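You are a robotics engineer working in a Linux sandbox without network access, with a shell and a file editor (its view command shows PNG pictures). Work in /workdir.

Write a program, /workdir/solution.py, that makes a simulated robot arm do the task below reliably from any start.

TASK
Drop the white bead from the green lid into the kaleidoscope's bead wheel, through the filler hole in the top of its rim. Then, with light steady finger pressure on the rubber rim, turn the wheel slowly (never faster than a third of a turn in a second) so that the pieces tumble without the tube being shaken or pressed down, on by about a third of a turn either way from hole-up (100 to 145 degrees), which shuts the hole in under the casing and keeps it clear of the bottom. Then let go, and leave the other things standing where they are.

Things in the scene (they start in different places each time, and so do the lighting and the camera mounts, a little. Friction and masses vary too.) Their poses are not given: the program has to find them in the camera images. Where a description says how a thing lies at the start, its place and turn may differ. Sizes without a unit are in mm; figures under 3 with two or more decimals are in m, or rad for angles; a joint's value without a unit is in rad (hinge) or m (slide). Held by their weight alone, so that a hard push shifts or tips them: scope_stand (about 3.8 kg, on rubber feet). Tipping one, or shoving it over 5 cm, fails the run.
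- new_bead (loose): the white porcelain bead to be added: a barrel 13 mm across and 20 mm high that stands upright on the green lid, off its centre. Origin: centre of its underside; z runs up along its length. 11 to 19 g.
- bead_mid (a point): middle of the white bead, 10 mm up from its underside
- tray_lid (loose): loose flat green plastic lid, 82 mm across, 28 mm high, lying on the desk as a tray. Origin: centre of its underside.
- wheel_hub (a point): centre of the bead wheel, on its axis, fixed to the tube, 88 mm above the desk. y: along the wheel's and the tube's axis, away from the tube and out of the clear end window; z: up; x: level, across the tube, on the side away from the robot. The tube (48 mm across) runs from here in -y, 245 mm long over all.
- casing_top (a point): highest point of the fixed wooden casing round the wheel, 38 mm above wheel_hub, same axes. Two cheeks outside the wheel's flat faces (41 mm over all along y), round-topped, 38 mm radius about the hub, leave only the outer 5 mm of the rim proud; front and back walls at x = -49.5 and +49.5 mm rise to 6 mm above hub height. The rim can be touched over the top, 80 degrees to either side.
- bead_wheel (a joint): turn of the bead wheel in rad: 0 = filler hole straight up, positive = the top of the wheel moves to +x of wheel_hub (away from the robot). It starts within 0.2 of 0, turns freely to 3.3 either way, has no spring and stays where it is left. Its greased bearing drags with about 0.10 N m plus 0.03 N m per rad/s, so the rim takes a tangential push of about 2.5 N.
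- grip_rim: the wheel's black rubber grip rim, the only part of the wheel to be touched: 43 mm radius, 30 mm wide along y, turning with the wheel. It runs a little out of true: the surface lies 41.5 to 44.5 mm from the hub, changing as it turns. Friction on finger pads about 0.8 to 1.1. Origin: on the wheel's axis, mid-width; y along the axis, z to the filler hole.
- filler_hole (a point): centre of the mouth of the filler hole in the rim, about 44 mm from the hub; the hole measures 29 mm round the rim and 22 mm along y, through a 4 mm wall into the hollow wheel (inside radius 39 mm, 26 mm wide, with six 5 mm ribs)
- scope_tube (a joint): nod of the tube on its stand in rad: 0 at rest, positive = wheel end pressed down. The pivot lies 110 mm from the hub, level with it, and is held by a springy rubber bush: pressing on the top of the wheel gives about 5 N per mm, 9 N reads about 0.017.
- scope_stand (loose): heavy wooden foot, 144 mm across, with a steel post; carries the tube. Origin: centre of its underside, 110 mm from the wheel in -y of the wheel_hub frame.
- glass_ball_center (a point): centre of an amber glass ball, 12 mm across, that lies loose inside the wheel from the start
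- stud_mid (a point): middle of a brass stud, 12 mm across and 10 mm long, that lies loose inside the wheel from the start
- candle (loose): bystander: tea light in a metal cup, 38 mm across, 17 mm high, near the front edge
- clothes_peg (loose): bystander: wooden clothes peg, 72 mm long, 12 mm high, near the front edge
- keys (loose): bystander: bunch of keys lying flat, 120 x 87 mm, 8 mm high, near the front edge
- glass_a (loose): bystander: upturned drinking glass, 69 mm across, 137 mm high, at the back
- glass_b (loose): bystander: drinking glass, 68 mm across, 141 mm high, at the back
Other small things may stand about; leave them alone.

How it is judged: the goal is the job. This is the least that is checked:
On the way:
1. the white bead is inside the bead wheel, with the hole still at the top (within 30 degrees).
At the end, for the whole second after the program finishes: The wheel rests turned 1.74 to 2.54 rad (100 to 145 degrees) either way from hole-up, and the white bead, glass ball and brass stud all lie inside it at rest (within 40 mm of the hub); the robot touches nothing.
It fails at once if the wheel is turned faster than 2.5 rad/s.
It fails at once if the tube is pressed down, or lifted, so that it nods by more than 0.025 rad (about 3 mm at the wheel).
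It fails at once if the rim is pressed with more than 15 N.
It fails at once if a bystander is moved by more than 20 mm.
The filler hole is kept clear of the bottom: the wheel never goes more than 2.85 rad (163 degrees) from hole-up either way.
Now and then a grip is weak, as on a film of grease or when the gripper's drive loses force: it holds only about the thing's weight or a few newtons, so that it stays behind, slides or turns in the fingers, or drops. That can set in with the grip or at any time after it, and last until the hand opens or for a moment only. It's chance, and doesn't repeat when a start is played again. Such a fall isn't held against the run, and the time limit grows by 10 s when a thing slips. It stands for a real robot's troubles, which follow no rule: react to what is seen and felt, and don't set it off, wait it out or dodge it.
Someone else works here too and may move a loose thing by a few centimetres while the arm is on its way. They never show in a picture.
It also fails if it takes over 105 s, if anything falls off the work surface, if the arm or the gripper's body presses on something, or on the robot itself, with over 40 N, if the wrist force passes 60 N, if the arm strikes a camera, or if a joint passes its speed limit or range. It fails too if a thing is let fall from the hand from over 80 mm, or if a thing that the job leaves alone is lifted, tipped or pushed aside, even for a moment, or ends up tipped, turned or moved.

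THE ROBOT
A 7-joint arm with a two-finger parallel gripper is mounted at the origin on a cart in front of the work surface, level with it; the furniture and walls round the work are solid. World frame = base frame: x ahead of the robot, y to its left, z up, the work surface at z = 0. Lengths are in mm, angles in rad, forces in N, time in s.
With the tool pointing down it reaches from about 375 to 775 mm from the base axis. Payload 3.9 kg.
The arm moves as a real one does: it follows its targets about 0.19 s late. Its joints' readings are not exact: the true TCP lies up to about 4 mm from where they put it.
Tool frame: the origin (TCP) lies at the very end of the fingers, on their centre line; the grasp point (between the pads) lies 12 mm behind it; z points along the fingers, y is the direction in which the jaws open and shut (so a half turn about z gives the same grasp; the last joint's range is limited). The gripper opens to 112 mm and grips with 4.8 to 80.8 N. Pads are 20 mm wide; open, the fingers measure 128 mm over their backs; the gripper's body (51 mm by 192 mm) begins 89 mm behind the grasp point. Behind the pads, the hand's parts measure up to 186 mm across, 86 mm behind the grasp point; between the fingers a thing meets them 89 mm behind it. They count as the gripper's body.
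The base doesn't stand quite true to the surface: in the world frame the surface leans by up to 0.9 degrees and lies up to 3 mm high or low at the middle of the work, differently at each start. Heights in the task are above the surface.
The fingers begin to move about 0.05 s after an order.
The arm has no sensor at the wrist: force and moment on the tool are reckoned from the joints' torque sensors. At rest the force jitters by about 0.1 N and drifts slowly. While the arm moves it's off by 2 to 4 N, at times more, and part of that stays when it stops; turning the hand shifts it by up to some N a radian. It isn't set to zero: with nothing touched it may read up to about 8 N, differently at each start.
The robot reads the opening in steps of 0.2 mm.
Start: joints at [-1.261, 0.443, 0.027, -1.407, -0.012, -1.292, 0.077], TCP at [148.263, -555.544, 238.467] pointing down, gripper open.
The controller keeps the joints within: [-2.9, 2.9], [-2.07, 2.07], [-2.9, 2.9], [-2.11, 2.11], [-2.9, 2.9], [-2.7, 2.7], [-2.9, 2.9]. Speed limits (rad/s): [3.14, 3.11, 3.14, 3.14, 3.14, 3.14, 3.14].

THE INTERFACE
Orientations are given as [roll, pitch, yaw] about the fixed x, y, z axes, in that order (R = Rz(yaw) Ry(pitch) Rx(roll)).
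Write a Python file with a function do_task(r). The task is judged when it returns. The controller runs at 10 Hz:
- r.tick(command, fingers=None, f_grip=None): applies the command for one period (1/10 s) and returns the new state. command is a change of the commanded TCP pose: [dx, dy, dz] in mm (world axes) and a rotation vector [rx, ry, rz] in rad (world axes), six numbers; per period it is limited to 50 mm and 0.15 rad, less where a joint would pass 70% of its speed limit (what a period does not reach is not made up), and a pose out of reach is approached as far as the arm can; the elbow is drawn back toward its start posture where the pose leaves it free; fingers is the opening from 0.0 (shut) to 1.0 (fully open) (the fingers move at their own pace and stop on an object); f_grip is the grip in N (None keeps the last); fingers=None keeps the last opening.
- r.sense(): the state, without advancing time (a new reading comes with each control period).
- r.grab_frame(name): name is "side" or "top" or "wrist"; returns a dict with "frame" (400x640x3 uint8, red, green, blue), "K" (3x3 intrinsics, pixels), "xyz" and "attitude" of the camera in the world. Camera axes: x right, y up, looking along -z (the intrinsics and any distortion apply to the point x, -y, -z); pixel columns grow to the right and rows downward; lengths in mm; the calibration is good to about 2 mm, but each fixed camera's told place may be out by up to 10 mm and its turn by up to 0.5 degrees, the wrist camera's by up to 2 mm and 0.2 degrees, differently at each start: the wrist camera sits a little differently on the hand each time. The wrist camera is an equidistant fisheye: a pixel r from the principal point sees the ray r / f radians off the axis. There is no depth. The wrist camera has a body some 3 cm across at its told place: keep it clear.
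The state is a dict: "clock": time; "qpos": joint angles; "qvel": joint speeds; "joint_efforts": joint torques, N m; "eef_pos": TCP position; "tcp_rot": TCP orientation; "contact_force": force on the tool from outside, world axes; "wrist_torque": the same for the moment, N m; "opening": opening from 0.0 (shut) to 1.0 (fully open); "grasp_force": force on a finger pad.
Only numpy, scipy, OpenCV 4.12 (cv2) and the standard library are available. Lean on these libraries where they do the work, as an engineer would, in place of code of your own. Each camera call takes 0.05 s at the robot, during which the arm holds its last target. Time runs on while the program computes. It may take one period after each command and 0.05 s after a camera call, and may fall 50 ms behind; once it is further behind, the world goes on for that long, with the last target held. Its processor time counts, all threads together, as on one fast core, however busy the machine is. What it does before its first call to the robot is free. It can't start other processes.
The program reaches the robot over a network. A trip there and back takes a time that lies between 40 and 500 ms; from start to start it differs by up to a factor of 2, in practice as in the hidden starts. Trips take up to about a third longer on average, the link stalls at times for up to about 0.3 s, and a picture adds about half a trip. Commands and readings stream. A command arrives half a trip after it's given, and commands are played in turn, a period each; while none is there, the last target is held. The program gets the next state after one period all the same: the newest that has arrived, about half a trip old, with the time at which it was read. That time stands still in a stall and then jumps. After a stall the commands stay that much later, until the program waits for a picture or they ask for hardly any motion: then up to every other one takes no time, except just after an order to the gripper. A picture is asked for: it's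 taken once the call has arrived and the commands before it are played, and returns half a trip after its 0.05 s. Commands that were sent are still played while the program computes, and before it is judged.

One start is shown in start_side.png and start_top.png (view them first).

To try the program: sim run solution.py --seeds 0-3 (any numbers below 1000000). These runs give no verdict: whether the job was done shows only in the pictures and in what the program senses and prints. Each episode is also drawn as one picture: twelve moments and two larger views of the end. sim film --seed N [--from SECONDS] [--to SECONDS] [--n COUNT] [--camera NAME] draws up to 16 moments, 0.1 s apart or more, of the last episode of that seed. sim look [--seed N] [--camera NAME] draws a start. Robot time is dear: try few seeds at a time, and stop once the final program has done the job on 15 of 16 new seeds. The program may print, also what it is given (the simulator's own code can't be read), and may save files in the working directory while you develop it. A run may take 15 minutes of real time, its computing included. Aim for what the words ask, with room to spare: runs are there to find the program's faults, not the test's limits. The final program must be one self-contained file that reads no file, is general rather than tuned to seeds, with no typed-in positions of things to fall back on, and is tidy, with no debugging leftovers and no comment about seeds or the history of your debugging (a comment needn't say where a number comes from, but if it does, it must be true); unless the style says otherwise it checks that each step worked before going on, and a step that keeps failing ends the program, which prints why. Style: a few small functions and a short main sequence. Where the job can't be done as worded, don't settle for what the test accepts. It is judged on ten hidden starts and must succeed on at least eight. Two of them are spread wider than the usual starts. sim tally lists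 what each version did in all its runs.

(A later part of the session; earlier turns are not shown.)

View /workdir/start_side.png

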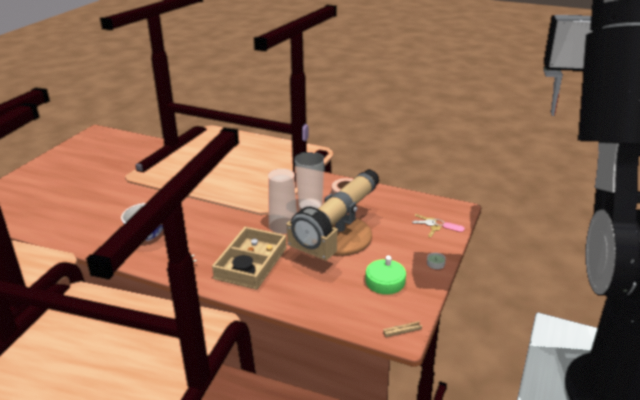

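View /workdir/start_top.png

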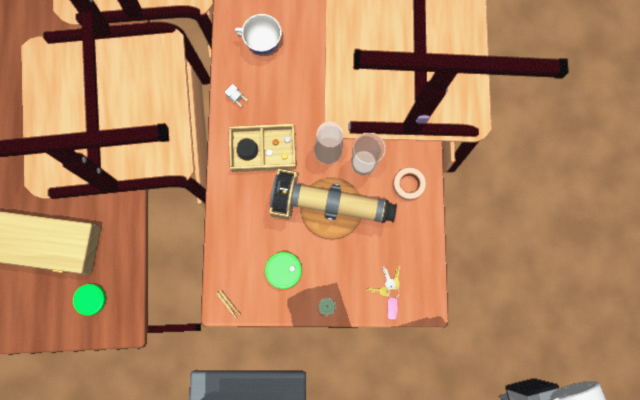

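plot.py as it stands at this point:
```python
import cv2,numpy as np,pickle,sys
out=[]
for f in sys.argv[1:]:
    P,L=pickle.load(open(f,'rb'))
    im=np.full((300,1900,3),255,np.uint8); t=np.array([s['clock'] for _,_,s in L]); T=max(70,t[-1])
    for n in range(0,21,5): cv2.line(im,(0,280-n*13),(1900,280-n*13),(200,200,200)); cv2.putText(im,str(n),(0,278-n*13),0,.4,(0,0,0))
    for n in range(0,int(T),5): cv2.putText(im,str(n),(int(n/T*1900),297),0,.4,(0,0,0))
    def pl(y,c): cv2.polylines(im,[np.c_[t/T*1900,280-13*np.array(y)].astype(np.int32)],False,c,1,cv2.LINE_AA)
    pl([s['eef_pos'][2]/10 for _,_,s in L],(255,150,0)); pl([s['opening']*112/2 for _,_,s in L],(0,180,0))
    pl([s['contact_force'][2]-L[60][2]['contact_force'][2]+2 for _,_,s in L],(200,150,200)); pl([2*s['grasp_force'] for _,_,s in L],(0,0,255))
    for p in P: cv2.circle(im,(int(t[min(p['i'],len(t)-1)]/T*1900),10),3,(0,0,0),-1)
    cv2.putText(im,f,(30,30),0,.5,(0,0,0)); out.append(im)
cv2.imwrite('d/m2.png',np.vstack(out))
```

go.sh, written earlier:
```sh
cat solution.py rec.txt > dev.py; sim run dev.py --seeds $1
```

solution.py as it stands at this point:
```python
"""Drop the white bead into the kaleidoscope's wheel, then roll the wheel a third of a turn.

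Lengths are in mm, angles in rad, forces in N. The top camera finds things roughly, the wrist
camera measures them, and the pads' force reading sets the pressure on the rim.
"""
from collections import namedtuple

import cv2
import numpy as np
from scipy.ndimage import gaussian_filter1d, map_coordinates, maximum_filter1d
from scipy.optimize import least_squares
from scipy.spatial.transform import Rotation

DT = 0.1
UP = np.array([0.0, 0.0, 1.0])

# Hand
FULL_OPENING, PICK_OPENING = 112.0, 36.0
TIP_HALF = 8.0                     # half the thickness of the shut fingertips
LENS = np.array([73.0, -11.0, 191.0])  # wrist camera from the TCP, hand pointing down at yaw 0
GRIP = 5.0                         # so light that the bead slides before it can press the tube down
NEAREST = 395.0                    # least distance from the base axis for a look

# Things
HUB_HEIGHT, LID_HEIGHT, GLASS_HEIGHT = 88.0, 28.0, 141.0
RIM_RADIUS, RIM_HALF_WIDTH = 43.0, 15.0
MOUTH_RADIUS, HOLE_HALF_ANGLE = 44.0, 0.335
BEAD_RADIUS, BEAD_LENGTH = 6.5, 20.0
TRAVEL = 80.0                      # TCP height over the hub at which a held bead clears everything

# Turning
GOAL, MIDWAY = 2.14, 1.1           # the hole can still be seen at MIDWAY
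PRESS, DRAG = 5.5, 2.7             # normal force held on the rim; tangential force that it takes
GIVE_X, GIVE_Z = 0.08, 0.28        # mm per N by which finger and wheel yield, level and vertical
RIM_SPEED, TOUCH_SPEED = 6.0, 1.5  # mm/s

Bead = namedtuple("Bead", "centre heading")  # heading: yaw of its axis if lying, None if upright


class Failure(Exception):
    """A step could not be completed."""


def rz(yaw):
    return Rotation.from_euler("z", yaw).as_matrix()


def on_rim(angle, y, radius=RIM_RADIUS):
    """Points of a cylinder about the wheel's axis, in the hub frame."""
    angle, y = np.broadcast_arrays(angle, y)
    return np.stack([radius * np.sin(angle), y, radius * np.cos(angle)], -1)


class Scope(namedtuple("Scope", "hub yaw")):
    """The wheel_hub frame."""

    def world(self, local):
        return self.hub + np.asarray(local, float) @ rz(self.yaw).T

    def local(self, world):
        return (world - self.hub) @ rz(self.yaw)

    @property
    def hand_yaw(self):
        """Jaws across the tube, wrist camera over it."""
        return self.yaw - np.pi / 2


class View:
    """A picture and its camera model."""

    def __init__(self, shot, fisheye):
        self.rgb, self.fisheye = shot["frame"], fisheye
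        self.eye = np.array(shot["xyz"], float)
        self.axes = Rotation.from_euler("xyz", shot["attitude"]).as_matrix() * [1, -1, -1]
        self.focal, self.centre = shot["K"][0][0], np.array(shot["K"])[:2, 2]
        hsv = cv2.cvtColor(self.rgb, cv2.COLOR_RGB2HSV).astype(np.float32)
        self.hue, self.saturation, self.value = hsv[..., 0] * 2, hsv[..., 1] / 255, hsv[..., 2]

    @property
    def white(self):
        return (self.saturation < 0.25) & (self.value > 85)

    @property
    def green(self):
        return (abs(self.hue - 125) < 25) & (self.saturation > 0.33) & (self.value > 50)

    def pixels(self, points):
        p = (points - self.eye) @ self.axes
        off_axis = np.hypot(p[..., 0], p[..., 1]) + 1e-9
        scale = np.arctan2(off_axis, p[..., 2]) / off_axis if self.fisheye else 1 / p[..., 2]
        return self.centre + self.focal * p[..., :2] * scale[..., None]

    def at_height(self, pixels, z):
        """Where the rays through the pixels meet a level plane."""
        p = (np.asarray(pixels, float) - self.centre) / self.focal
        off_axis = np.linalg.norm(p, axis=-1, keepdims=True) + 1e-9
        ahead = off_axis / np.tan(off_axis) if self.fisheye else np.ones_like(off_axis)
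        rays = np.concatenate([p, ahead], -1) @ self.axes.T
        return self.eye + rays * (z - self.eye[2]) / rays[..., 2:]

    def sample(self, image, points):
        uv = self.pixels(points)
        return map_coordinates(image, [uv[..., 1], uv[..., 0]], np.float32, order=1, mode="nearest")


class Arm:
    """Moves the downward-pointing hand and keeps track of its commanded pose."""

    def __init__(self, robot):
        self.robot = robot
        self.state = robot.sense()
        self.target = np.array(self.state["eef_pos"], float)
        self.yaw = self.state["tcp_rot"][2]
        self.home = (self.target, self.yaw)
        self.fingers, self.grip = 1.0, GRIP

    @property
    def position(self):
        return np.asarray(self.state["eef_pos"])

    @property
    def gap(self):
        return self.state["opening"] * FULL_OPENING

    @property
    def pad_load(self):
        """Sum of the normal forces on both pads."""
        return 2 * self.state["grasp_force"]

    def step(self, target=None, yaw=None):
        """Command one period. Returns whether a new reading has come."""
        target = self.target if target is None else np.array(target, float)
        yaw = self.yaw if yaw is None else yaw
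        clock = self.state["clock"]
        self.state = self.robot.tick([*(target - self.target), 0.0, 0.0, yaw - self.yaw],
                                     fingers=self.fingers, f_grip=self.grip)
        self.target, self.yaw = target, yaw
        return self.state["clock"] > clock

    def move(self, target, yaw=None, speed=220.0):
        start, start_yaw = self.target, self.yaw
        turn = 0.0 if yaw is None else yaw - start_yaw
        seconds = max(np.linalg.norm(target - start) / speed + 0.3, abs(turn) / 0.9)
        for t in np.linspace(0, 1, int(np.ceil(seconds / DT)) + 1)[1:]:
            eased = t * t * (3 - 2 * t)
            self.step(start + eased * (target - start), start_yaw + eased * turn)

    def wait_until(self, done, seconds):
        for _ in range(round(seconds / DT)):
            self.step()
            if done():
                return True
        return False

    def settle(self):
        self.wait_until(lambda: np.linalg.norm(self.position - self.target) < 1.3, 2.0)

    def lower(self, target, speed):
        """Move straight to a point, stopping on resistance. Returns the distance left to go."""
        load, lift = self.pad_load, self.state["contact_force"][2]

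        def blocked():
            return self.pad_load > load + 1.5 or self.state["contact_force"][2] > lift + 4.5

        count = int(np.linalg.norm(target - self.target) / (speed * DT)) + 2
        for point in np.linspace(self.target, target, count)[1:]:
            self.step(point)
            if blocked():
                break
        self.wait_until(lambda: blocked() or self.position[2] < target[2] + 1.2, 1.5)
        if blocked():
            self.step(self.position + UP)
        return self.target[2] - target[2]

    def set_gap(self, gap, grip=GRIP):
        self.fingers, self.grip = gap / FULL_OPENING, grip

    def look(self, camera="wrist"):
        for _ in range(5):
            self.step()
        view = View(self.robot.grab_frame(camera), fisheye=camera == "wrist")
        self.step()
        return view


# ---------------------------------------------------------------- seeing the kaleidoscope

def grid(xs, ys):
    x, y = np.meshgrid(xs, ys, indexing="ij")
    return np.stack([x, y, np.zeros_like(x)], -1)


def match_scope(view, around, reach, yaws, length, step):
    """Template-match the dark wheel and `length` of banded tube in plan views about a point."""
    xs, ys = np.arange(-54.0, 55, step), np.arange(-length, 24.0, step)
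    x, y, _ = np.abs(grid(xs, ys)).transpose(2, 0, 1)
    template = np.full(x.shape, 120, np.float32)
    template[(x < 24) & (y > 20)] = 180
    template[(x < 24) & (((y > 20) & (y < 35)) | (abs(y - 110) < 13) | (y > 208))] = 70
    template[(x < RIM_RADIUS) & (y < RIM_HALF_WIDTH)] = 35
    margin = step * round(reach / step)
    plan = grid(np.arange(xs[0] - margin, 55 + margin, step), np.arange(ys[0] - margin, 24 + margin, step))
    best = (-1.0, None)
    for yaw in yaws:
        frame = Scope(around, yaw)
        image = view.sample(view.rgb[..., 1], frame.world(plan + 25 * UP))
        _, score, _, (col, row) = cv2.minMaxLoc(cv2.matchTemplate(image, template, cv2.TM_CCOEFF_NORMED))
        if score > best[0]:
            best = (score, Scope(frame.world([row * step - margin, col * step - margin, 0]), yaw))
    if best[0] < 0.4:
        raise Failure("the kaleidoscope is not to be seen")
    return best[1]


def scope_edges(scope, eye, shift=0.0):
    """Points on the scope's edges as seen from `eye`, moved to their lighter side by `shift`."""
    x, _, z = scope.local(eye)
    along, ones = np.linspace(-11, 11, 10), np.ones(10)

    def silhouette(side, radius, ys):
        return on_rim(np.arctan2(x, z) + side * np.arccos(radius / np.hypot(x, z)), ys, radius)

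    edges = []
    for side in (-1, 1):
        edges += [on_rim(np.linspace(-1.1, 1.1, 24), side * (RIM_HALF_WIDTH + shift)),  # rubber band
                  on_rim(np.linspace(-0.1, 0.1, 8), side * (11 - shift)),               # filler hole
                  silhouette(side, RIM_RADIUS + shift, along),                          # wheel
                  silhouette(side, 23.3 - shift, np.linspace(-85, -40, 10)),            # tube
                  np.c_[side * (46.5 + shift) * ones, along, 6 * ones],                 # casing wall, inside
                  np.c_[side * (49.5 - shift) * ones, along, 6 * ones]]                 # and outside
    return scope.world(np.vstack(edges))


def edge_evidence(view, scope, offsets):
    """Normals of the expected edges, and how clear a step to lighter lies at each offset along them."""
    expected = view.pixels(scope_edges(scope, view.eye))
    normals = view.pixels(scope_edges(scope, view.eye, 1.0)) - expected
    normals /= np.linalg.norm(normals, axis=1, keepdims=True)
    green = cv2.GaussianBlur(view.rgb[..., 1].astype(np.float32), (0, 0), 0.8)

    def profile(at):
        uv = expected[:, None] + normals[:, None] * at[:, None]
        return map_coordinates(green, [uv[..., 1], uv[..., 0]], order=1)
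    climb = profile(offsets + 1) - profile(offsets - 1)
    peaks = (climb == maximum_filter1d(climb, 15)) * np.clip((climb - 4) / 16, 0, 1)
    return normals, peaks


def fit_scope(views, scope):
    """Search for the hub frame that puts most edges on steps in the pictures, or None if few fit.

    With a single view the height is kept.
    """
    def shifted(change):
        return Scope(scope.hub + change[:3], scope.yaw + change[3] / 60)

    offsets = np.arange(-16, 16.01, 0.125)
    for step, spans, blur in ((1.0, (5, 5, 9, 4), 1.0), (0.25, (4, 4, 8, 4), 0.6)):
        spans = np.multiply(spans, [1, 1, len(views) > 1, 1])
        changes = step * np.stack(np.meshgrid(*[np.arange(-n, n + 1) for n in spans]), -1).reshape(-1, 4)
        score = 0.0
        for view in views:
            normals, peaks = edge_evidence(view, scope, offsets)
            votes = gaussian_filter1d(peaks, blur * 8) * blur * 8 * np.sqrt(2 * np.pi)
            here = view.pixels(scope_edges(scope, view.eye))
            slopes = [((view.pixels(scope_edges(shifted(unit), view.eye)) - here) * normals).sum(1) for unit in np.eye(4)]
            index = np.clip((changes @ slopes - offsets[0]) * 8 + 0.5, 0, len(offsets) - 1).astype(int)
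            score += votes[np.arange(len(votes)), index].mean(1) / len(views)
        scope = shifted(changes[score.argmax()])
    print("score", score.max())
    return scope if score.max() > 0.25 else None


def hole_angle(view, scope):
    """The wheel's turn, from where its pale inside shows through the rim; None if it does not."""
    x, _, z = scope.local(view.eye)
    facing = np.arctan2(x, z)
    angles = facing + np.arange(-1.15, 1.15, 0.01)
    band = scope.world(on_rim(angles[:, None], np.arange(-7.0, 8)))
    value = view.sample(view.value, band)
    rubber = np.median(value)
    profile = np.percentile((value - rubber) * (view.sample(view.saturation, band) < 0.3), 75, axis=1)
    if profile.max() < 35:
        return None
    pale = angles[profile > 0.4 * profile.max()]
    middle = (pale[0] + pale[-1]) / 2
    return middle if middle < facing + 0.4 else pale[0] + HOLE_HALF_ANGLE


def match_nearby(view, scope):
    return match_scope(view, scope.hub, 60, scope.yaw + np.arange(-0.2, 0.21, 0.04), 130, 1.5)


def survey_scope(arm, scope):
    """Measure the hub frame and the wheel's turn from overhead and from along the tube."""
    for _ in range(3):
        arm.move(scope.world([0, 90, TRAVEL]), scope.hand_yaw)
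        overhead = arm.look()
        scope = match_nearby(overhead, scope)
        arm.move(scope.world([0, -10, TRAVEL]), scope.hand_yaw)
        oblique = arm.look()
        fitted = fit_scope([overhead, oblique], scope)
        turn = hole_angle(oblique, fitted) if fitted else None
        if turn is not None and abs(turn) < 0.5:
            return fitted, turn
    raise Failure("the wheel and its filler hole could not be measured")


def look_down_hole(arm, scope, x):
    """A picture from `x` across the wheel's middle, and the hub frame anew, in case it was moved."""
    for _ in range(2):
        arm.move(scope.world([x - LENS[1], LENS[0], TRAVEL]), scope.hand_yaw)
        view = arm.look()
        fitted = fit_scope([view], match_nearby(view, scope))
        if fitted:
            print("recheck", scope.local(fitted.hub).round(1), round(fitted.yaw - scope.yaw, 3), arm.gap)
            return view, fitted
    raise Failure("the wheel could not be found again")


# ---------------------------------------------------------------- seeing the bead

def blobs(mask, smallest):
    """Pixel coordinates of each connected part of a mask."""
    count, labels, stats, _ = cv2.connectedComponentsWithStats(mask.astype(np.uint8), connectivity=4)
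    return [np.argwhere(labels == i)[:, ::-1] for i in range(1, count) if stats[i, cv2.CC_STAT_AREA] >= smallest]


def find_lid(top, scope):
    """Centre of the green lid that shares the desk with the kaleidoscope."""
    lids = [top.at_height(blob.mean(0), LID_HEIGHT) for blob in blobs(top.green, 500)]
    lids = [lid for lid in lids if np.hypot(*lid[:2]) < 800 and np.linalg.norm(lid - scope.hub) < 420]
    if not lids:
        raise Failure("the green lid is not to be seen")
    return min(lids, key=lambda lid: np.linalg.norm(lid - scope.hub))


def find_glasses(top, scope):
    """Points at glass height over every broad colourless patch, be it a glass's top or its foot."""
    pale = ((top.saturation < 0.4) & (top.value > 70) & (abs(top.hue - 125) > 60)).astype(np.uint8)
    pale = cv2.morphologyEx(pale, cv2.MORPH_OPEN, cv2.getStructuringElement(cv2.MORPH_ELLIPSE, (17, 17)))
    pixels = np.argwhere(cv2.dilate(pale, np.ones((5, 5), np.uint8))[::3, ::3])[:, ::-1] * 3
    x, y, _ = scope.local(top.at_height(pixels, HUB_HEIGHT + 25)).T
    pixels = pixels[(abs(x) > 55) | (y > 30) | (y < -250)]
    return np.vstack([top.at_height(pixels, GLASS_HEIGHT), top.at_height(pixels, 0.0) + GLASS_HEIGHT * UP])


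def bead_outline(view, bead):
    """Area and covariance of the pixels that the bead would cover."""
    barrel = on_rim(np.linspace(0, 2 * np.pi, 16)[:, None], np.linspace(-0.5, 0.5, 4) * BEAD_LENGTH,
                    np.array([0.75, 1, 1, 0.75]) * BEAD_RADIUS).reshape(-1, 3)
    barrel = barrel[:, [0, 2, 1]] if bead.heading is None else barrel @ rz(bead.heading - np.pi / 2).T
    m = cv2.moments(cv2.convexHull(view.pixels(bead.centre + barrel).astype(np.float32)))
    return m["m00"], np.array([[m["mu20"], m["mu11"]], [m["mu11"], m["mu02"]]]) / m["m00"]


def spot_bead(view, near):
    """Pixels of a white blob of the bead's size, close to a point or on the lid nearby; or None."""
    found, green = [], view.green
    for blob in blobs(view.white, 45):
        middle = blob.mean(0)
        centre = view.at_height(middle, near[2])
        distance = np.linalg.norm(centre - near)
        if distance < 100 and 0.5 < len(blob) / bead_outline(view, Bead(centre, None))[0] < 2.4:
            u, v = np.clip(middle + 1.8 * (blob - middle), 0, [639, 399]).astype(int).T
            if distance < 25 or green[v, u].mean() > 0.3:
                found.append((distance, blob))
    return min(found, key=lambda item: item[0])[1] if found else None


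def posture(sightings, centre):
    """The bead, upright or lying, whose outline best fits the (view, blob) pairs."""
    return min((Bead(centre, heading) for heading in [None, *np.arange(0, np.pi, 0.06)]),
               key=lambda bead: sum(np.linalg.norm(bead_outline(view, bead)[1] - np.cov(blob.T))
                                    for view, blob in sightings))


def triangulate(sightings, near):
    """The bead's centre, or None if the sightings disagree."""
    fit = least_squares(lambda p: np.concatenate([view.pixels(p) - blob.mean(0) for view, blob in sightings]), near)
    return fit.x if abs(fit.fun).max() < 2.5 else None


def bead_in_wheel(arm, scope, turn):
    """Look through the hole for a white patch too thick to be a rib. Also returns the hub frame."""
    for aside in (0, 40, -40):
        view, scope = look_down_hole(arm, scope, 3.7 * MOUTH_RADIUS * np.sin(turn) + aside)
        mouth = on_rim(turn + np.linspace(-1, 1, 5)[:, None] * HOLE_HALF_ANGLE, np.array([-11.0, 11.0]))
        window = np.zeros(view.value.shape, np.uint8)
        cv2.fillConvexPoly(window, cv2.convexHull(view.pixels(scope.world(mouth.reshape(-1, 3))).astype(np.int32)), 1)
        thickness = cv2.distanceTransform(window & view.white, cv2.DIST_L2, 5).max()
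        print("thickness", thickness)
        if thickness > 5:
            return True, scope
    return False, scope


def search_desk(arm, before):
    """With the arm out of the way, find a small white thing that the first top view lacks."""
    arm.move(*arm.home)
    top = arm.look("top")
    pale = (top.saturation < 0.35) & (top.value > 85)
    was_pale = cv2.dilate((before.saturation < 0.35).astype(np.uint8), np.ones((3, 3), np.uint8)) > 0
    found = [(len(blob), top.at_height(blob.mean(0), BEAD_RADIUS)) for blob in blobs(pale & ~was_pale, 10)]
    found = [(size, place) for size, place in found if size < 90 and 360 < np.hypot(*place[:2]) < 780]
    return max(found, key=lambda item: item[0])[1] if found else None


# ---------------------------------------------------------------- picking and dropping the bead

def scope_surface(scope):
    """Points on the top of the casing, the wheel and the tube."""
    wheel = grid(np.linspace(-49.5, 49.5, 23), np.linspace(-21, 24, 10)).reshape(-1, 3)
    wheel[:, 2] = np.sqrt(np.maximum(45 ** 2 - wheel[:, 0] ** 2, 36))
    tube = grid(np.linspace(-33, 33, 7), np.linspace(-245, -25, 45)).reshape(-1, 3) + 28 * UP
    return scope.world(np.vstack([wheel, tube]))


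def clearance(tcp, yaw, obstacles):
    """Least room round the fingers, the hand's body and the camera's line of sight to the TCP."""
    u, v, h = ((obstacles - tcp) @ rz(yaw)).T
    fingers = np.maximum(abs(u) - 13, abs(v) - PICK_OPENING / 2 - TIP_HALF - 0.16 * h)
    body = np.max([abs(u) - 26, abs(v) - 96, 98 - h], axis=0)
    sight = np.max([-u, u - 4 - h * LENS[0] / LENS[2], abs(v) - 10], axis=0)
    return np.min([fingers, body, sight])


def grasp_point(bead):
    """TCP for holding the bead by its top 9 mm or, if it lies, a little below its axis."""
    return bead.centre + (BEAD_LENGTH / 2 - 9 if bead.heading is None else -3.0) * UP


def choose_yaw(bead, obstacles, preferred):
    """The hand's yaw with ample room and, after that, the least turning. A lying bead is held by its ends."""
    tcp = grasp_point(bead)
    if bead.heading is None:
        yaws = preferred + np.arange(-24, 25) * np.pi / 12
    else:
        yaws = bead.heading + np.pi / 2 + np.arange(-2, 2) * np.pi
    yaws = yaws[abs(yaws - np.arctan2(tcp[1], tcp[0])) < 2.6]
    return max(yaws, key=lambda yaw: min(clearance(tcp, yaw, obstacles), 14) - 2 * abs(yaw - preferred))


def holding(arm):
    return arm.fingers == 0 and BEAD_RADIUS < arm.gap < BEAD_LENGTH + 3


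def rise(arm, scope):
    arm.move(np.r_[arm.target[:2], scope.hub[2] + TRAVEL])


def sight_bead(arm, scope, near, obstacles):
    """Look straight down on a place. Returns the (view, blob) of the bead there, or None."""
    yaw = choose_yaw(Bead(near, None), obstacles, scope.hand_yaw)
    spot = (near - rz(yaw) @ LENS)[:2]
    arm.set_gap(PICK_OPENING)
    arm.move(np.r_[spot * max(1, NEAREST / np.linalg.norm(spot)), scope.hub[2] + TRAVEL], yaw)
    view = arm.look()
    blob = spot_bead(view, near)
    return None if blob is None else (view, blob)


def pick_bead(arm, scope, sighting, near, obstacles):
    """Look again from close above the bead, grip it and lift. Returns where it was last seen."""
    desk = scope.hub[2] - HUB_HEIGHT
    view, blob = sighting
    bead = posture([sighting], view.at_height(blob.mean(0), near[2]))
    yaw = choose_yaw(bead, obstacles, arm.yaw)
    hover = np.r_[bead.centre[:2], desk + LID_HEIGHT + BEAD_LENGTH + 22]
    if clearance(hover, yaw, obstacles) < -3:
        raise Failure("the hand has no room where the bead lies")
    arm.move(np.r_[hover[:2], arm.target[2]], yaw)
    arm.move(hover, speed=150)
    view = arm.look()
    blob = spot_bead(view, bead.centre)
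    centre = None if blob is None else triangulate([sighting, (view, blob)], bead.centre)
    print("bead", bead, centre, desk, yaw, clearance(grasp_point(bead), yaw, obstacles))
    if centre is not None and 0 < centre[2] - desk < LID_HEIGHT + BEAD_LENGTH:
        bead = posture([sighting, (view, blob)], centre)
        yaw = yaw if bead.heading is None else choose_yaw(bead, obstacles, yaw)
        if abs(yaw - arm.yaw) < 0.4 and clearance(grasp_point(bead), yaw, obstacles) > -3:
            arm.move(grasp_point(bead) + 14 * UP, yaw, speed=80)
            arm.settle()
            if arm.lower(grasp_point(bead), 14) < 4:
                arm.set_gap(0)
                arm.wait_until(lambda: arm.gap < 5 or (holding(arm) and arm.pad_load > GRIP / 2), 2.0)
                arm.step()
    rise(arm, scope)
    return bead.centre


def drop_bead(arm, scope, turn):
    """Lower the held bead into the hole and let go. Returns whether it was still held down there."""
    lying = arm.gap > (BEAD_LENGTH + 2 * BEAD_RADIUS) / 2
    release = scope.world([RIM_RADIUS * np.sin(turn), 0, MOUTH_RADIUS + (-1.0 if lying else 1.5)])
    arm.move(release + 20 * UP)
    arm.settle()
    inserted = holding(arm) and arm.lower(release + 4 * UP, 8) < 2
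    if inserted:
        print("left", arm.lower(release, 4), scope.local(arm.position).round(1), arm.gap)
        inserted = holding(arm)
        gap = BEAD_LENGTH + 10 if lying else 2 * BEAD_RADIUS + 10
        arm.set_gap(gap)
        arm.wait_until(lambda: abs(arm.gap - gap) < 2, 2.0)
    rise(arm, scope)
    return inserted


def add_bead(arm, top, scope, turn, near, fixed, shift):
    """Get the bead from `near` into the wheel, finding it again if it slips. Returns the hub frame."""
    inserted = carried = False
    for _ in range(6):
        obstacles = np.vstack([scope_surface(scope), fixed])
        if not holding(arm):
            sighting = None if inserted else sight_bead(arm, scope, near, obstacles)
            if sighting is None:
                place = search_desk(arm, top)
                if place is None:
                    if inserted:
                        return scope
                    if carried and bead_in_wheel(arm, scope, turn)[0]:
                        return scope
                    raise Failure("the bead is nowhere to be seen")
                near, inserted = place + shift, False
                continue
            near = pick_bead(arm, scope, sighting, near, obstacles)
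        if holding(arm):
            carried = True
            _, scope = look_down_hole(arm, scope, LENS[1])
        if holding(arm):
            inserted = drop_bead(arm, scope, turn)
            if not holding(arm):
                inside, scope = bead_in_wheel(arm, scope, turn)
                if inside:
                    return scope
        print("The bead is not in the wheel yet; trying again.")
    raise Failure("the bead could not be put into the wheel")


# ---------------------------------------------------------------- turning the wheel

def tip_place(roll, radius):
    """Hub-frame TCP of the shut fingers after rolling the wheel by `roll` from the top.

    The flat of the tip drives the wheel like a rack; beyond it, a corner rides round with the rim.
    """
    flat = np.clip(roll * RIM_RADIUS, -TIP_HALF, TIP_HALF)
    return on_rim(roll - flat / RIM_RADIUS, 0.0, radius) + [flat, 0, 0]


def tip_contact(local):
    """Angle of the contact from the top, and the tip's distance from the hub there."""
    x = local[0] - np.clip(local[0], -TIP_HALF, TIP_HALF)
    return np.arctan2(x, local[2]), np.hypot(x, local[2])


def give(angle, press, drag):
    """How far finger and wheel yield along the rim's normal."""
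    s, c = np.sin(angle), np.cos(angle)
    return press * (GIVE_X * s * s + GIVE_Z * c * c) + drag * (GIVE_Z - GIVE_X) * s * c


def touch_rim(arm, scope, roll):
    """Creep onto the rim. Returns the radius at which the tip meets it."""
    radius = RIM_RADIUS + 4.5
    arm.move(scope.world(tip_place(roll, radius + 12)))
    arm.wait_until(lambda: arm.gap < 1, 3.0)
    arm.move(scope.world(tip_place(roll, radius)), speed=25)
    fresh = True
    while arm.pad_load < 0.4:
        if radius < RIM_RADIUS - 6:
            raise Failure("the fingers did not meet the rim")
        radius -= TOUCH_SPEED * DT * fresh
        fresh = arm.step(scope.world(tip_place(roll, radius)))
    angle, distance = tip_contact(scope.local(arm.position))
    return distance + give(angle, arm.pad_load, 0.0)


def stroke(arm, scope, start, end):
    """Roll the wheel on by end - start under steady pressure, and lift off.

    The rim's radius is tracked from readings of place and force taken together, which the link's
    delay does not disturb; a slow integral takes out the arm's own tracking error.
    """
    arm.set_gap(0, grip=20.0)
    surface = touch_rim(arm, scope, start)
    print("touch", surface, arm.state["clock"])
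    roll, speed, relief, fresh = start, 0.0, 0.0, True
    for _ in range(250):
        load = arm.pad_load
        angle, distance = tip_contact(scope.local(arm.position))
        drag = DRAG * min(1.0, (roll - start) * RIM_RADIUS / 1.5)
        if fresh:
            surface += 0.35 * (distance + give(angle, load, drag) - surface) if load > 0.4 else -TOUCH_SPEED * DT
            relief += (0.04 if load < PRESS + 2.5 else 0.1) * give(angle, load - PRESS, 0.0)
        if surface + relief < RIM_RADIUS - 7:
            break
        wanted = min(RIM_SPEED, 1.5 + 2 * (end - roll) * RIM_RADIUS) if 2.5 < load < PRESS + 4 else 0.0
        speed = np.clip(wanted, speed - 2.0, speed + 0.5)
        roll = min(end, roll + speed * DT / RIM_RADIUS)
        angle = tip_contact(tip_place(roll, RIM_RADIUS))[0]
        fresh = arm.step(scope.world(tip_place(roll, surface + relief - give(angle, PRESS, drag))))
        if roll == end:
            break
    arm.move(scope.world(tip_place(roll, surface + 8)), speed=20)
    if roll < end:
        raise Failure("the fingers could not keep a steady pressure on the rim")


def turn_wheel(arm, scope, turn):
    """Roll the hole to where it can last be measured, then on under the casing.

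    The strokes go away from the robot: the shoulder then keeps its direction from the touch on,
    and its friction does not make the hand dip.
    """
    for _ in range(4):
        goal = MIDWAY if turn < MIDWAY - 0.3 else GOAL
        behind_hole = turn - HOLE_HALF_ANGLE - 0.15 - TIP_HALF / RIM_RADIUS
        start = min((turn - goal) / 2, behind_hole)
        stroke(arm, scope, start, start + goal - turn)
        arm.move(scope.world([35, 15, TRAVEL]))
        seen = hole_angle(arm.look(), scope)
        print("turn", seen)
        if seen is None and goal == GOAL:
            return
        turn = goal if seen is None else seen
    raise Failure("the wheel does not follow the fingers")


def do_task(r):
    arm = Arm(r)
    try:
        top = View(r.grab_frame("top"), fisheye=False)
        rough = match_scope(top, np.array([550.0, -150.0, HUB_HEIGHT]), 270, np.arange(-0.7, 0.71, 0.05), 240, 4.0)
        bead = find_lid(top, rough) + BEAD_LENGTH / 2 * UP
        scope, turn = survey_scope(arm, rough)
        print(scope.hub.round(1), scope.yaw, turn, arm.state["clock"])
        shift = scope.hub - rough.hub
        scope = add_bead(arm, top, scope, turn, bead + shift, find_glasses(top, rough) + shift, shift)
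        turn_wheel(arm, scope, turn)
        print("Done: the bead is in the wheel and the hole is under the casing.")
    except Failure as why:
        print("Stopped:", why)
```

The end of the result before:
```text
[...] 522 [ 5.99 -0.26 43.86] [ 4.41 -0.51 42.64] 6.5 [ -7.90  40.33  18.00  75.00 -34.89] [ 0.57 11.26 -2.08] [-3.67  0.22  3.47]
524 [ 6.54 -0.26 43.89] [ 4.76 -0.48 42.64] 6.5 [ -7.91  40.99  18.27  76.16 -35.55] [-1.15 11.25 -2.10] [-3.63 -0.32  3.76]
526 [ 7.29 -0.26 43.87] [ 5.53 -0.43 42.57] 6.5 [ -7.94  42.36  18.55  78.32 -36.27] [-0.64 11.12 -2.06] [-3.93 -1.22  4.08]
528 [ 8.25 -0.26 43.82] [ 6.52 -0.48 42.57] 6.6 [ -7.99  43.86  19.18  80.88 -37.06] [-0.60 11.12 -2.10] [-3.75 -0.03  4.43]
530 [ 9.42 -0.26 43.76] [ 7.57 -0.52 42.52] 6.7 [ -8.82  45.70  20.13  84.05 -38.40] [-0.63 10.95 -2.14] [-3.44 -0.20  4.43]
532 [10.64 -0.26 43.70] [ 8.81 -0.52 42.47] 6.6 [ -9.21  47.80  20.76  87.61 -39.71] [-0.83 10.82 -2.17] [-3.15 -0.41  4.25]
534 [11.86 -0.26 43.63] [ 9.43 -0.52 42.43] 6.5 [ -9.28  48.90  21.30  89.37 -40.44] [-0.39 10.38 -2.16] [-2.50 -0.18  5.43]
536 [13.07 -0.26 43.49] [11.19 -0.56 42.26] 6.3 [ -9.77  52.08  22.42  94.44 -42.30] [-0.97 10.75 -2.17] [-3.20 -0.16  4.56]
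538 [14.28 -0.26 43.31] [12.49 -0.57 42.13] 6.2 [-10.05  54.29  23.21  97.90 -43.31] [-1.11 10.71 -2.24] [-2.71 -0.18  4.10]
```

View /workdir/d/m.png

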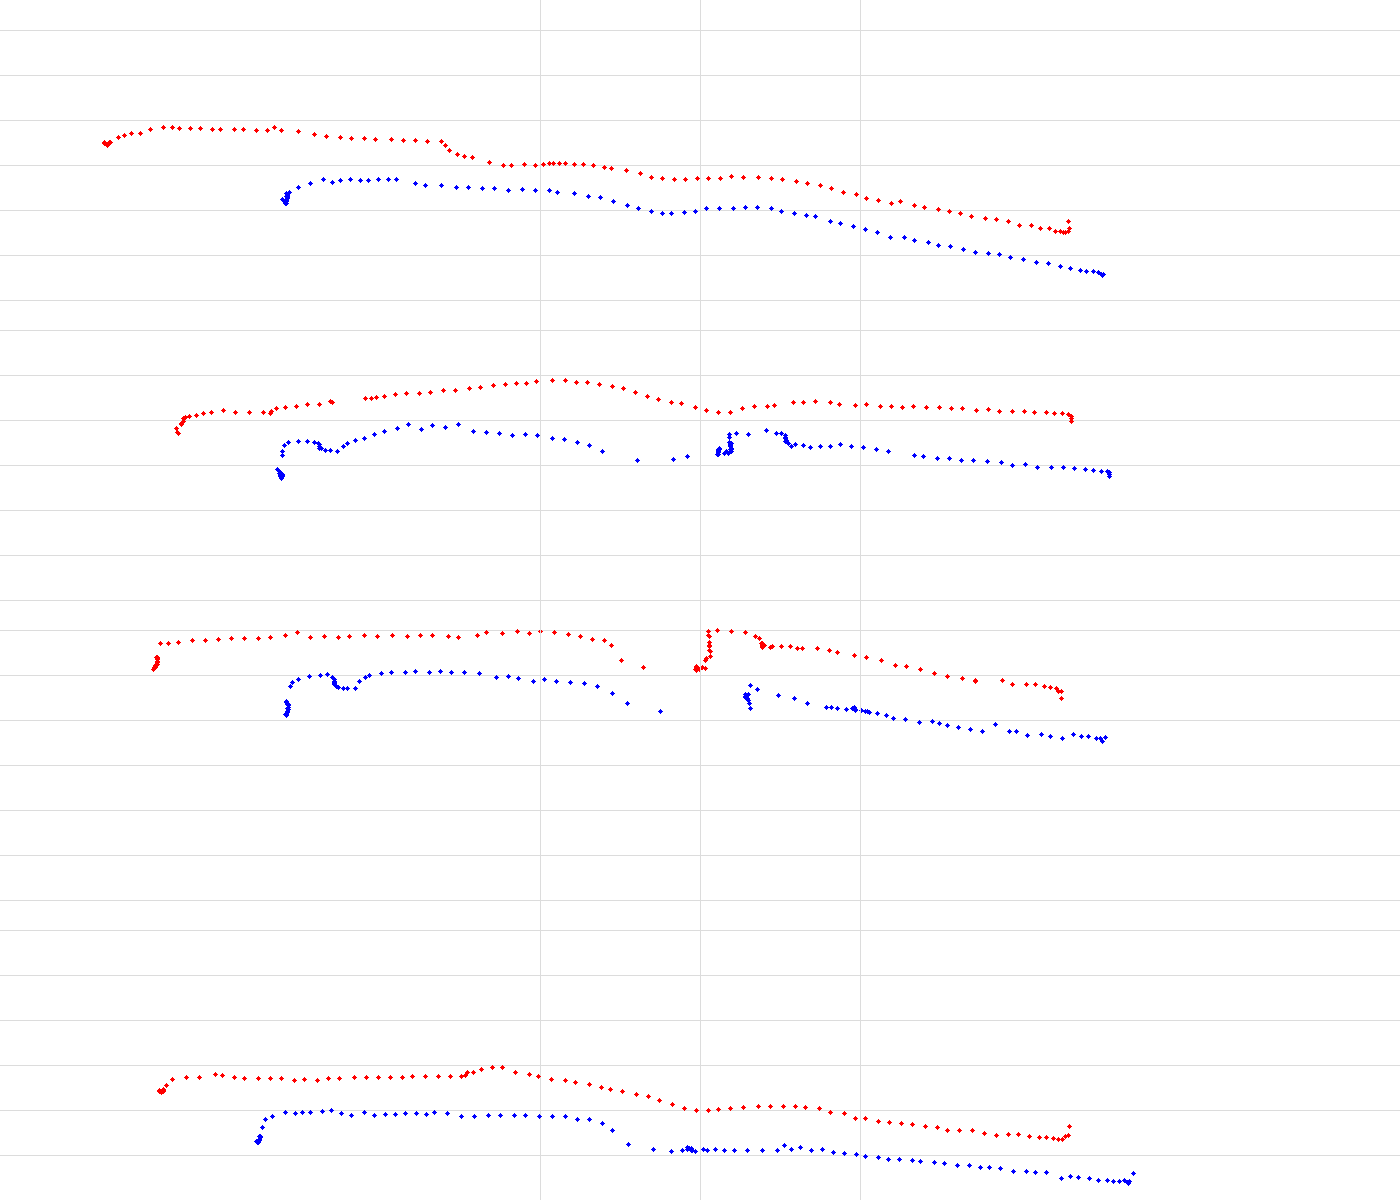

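```bash
cd /workdir; cat > ed.py <<'E'
s=open('solution.py').read()
def rep(a,b,new):
    global s
    i=s.index(a); j=s.index(b,i) if b else len(s); s=s[:i]+new+s[j:]
def sub(a,b):
    global s
    assert a in s,a
    s=s.replace(a,b)
def save(): open('solution.py','w').write(s)
E
python3 - <<'E'
from ed import *
rep('PRESS, DRAG =','Bead = ','''PRESS, DRAG = 7.0, 2.7             # normal force held on the rim; tangential force that it takes
GIVE_X, GIVE_Z = 0.08, 0.26        # mm per N by which finger and wheel yield, level and vertical
RIM_SPEED, LANDING_SPEED, SINK_SPEED = 6.0, 3.0, 1.5  # mm/s

''')
rep('def tip_place','def give','''def notch(x):
    """How much nearer the rim comes to the TCP where the two fingertips meet."""
    return 0.4 * np.exp(-(x / 4) ** 2)


def tip_place(roll, radius):
    """Hub-frame TCP of the shut fingers after rolling the wheel by `roll` from the top.

    The flat of the tip drives the wheel like a rack; beyond it, a corner rides round with the rim.
    """
    flat = np.clip(roll * RIM_RADIUS, -TIP_HALF, TIP_HALF)
    return on_rim(roll - flat / RIM_RADIUS, 0.0, radius - notch(flat)) + [flat, 0, 0]


def tip_contact(local):
    """Roll and radius of a hub-frame TCP (the inverse of tip_place), and the angle of the contact."""
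    flat = np.clip(local[0], -TIP_HALF, TIP_HALF)
    angle = np.arctan2(local[0] - flat, local[2])
    return angle + flat / RIM_RADIUS, np.hypot(local[0] - flat, local[2]) + notch(flat), angle


''')
rep('def touch_rim','def turn_wheel','''def land_on_rim(arm, scope, roll):
    """Sink onto the rim while moving along it, so that no joint reverses once it is touched.

    Returns the commanded roll at which the touch was felt.
    """
    radius = RIM_RADIUS + 5.5
    arm.set_gap(0, grip=20.0)
    arm.move(scope.world(tip_place(roll - 0.05, radius + 14)))
    arm.move(scope.world(tip_place(roll - 0.05, radius + 1)), speed=25)
    if not arm.wait_until(lambda: arm.gap < 2, 2.0):
        raise Failure("the fingers do not shut")
    arm.move(scope.world(tip_place(roll, radius)), speed=10)
    fresh = True
    while arm.pad_load < 0.4:
        if radius < RIM_RADIUS - 5:
            raise Failure("the fingers did not meet the rim")
        if fresh:
            radius, roll = radius - SINK_SPEED * DT, roll + LANDING_SPEED * DT / RIM_RADIUS
        fresh = arm.step(scope.world(tip_place(roll, radius)))
    return roll, radius


def stroke(arm, scope, start, amount):
    """Roll the wheel on by `amount` under steady pressure, from about `start`, and lift off.

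    The rim's radius is tracked from readings of place and force taken together, which the link's
    delay does not disturb; a slow integral takes out the arm's own tracking error.
    """
    roll, radius = land_on_rim(arm, scope, start - 0.2)
    felt, distance, angle = tip_contact(scope.local(arm.position))
    surface = distance + give(angle, arm.pad_load, 0.0)
    print("touch", surface, felt - start, arm.state["clock"])
    end, speed, relief, fresh = felt + amount, LANDING_SPEED, 0.0, True
    while roll < end:
        load, before = arm.pad_load, felt
        felt, distance, angle = tip_contact(scope.local(arm.position))
        if load < DRAG:
            end += felt - before  # too light to drive the wheel
        if fresh:
            surface += 0.35 * (distance + give(angle, load, min(load, DRAG)) - surface)
            relief += (0.04 if load < PRESS + 1.5 else 0.1) * give(angle, load - PRESS, 0.0)
            wanted = surface + relief - give(tip_contact(tip_place(roll, radius))[2], PRESS, DRAG)
            radius = max(wanted, radius - SINK_SPEED * DT)
        speed = min(speed + 0.2, RIM_SPEED) if abs(load - PRESS) < 2.5 else max(speed - 0.5, LANDING_SPEED)
        roll += speed * DT / RIM_RADIUS
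        if radius < RIM_RADIUS - 9 or roll > 1.1:
            break
        fresh = arm.step(scope.world(tip_place(roll, radius)))
    arm.move(scope.world(tip_place(roll, radius + 10)), speed=20)
    if roll < end:
        raise Failure("the fingers could not keep a steady pressure on the rim")


''')
sub("Returns the commanded roll at which","Returns the commanded roll and radius at which")
sub('''0.15 - TIP_HALF / RIM_RADIUS
        start = min((turn - goal) / 2, behind_hole)
        stroke(arm, scope, start, start + goal - turn)''','''0.2 - TIP_HALF / RIM_RADIUS
        stroke(arm, scope, min((turn - goal) / 2, behind_hole), goal - turn)''')
sub("top 9 mm","top 8 mm"); sub("BEAD_LENGTH / 2 - 9 if","BEAD_LENGTH / 2 - 8 if")
sub("(-1.0 if lying else 1.5)","(-1.5 if lying else 0.0)")
sub('spot = (near - rz(yaw) @ LENS)[:2]','spot = (near - rz(yaw) @ (LENS + [60, 0, 0]))[:2]')
sub("Look straight down on a place.","Look at a place from a little beyond straight down.")
save()
E
mv d/r_* d/old; sh go.sh 4-7 | grep -v score; python3 plot.py d/r_*
```

View /workdir/d/m2.png

```text
seed 4: ran (59.72 s, 0.4 s of it while the program computed)
  peaks (forces smoothed over 0.04 s; joint_speed as a share of its limit): {'wrist_N': 7.16, 'joint_speed': 0.26}
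  printed:
    d/r_219741134.pkl
    [ 526.1 -167.6   91.2] -0.019999999999999366 0.051864478091150024 6.25
    bead Bead(centre=array([483.94445513, -67.49549186,  41.25      ]), heading=None) [483.21639242 -67.1256941   43.32609412] 3.25 -1.590796326794896 35.665222014451174
    recheck [ 0.  -0.5  0. ] -0.004 11.839429081177519
    left 0.0 [ 2.3 -0.3 45.1] 11.839429081177519
    recheck [ 0.  -0.2  0. ] -0.004 22.968492417484384
    thickness 5.0
    recheck [-0.2 -0.6  0. ] 0.0 22.968492417484384
    thickness 8.3938
    touch 45.57310196260507 -0.025534111338994525 32.1
    turn 1.1729601804364627
    touch 44.66739335467343 0.01622318680923579 48.525
    turn None
    Done: the bead is in the wheel and the hole is under the casing.
seed 5: ran (59.9 s, 0.39 s of it while the program computed)
  peaks (forces smoothed over 0.04 s; joint_speed as a share of its limit): {'wrist_N': 7.18, 'joint_speed': 0.25}
  printed:
    d/r_219741832.pkl
    [ 498.4 -274.    86.2] -0.05999999999999939 0.003501985209187042 6.025
    bead Bead(centre=array([458.36175548, -42.57867529,  36.25      ]), heading=None) [457.79406501 -41.15612571  42.27260768] -1.75 -1.630796326794896 117.54049630971588
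    recheck [ 0.  -0.2  0. ] -0.021 11.365851917930417
    left 0.0 [ 0.2 -0.4 45. ] 11.365851917930417
    recheck [ 0.  -0.5  0. ] -0.004 22.968492417484384
    thickness 7.0
    touch 44.93410198276375 0.0015238031115230033 31.6833
    turn 1.1742864904421448
    touch 44.15757400909006 0.03962085072215038 48.7333
    turn None
    Done: the bead is in the wheel and the hole is under the casing.
seed 6: ran (61.94 s, 0.33 s of it while the program computed)
  peaks (forces smoothed over 0.04 s; joint_speed as a share of its limit): {'wrist_N': 7.18, 'joint_speed': 0.25}
  printed:
    d/r_219741676.pkl
    [ 491.7 -149.2   95.2] 0.04583333333333407 -0.012948627799323875 5.95
    bead Bead(centre=array([448.01636993, -60.98554633,  45.25      ]), heading=None) [447.22002427 -60.90281884  46.78414238] 7.25 -1.2631636056624131 30.996020136166948
    recheck [0.3 0.2 0. ] -0.017 9.708331846565565
    left 0.0 [-0.5 -0.3 44.9] 9.708331846565565
    recheck [ 0.2 -0.3  0. ] 0.017 22.968492417484384
    thickness 6.0
    touch 42.20422789090738 0.12732036356434595 31.5
    turn 1.1588363127159622
    touch 41.12617819518786 0.17846471954841847 50.6667
    turn None
    Done: the bead is in the wheel and the hole is under the casing.
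seed 7: ran (70.73 s, 0.33 s of it while the program computed)
  peaks (forces smoothed over 0.04 s; joint_speed as a share of its limit): {'wrist_N': 8.71, 'joint_speed': 0.3}
  printed:
    d/r_219741668.pkl
    [557.  -55.7  92.5] -0.09166666666666606 0.08618752539267244 6.7083
    bead Bead(centre=array([466.94111198, -14.57169379,  42.5       ]), heading=None) [466.10121019 -14.82017326  43.10626758] 4.5 -1.1388642178632638 14.788756253839495
    recheck [0. 0. 0.] 0.0 11.839429081177519
    left 0.0 [ 3.7 -0.4 44.9] 11.839429081177519
    recheck [-0.2 -0.9  0. ] -0.017 22.968492417484384
    thickness 3.0
    recheck [-0.  0.  0.] 0.008 22.968492417484384
    thickness 4.9968996
    recheck [0.3 0.7 0. ] 0.008 22.968492417484384
    thickness 3.0
    The bead is not in the wheel yet; trying again.
    touch 44.91420245757848 0.005098717062401059 41.7
    turn 1.1657805485361679
    touch 43.223359984894266 0.08318684949883476 59.125
    turn None
    Done: the bead is in the wheel and the hole is under the casing.
seed 4 drawn, picture: /workdir/pics/film_14_4.png
seed 5 drawn, picture: /workdir/pics/film_14_5.png
seed 6 drawn, picture: /workdir/pics/film_14_6.png
seed 7 drawn, picture: /workdir/pics/film_14_7.png
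4 run
```

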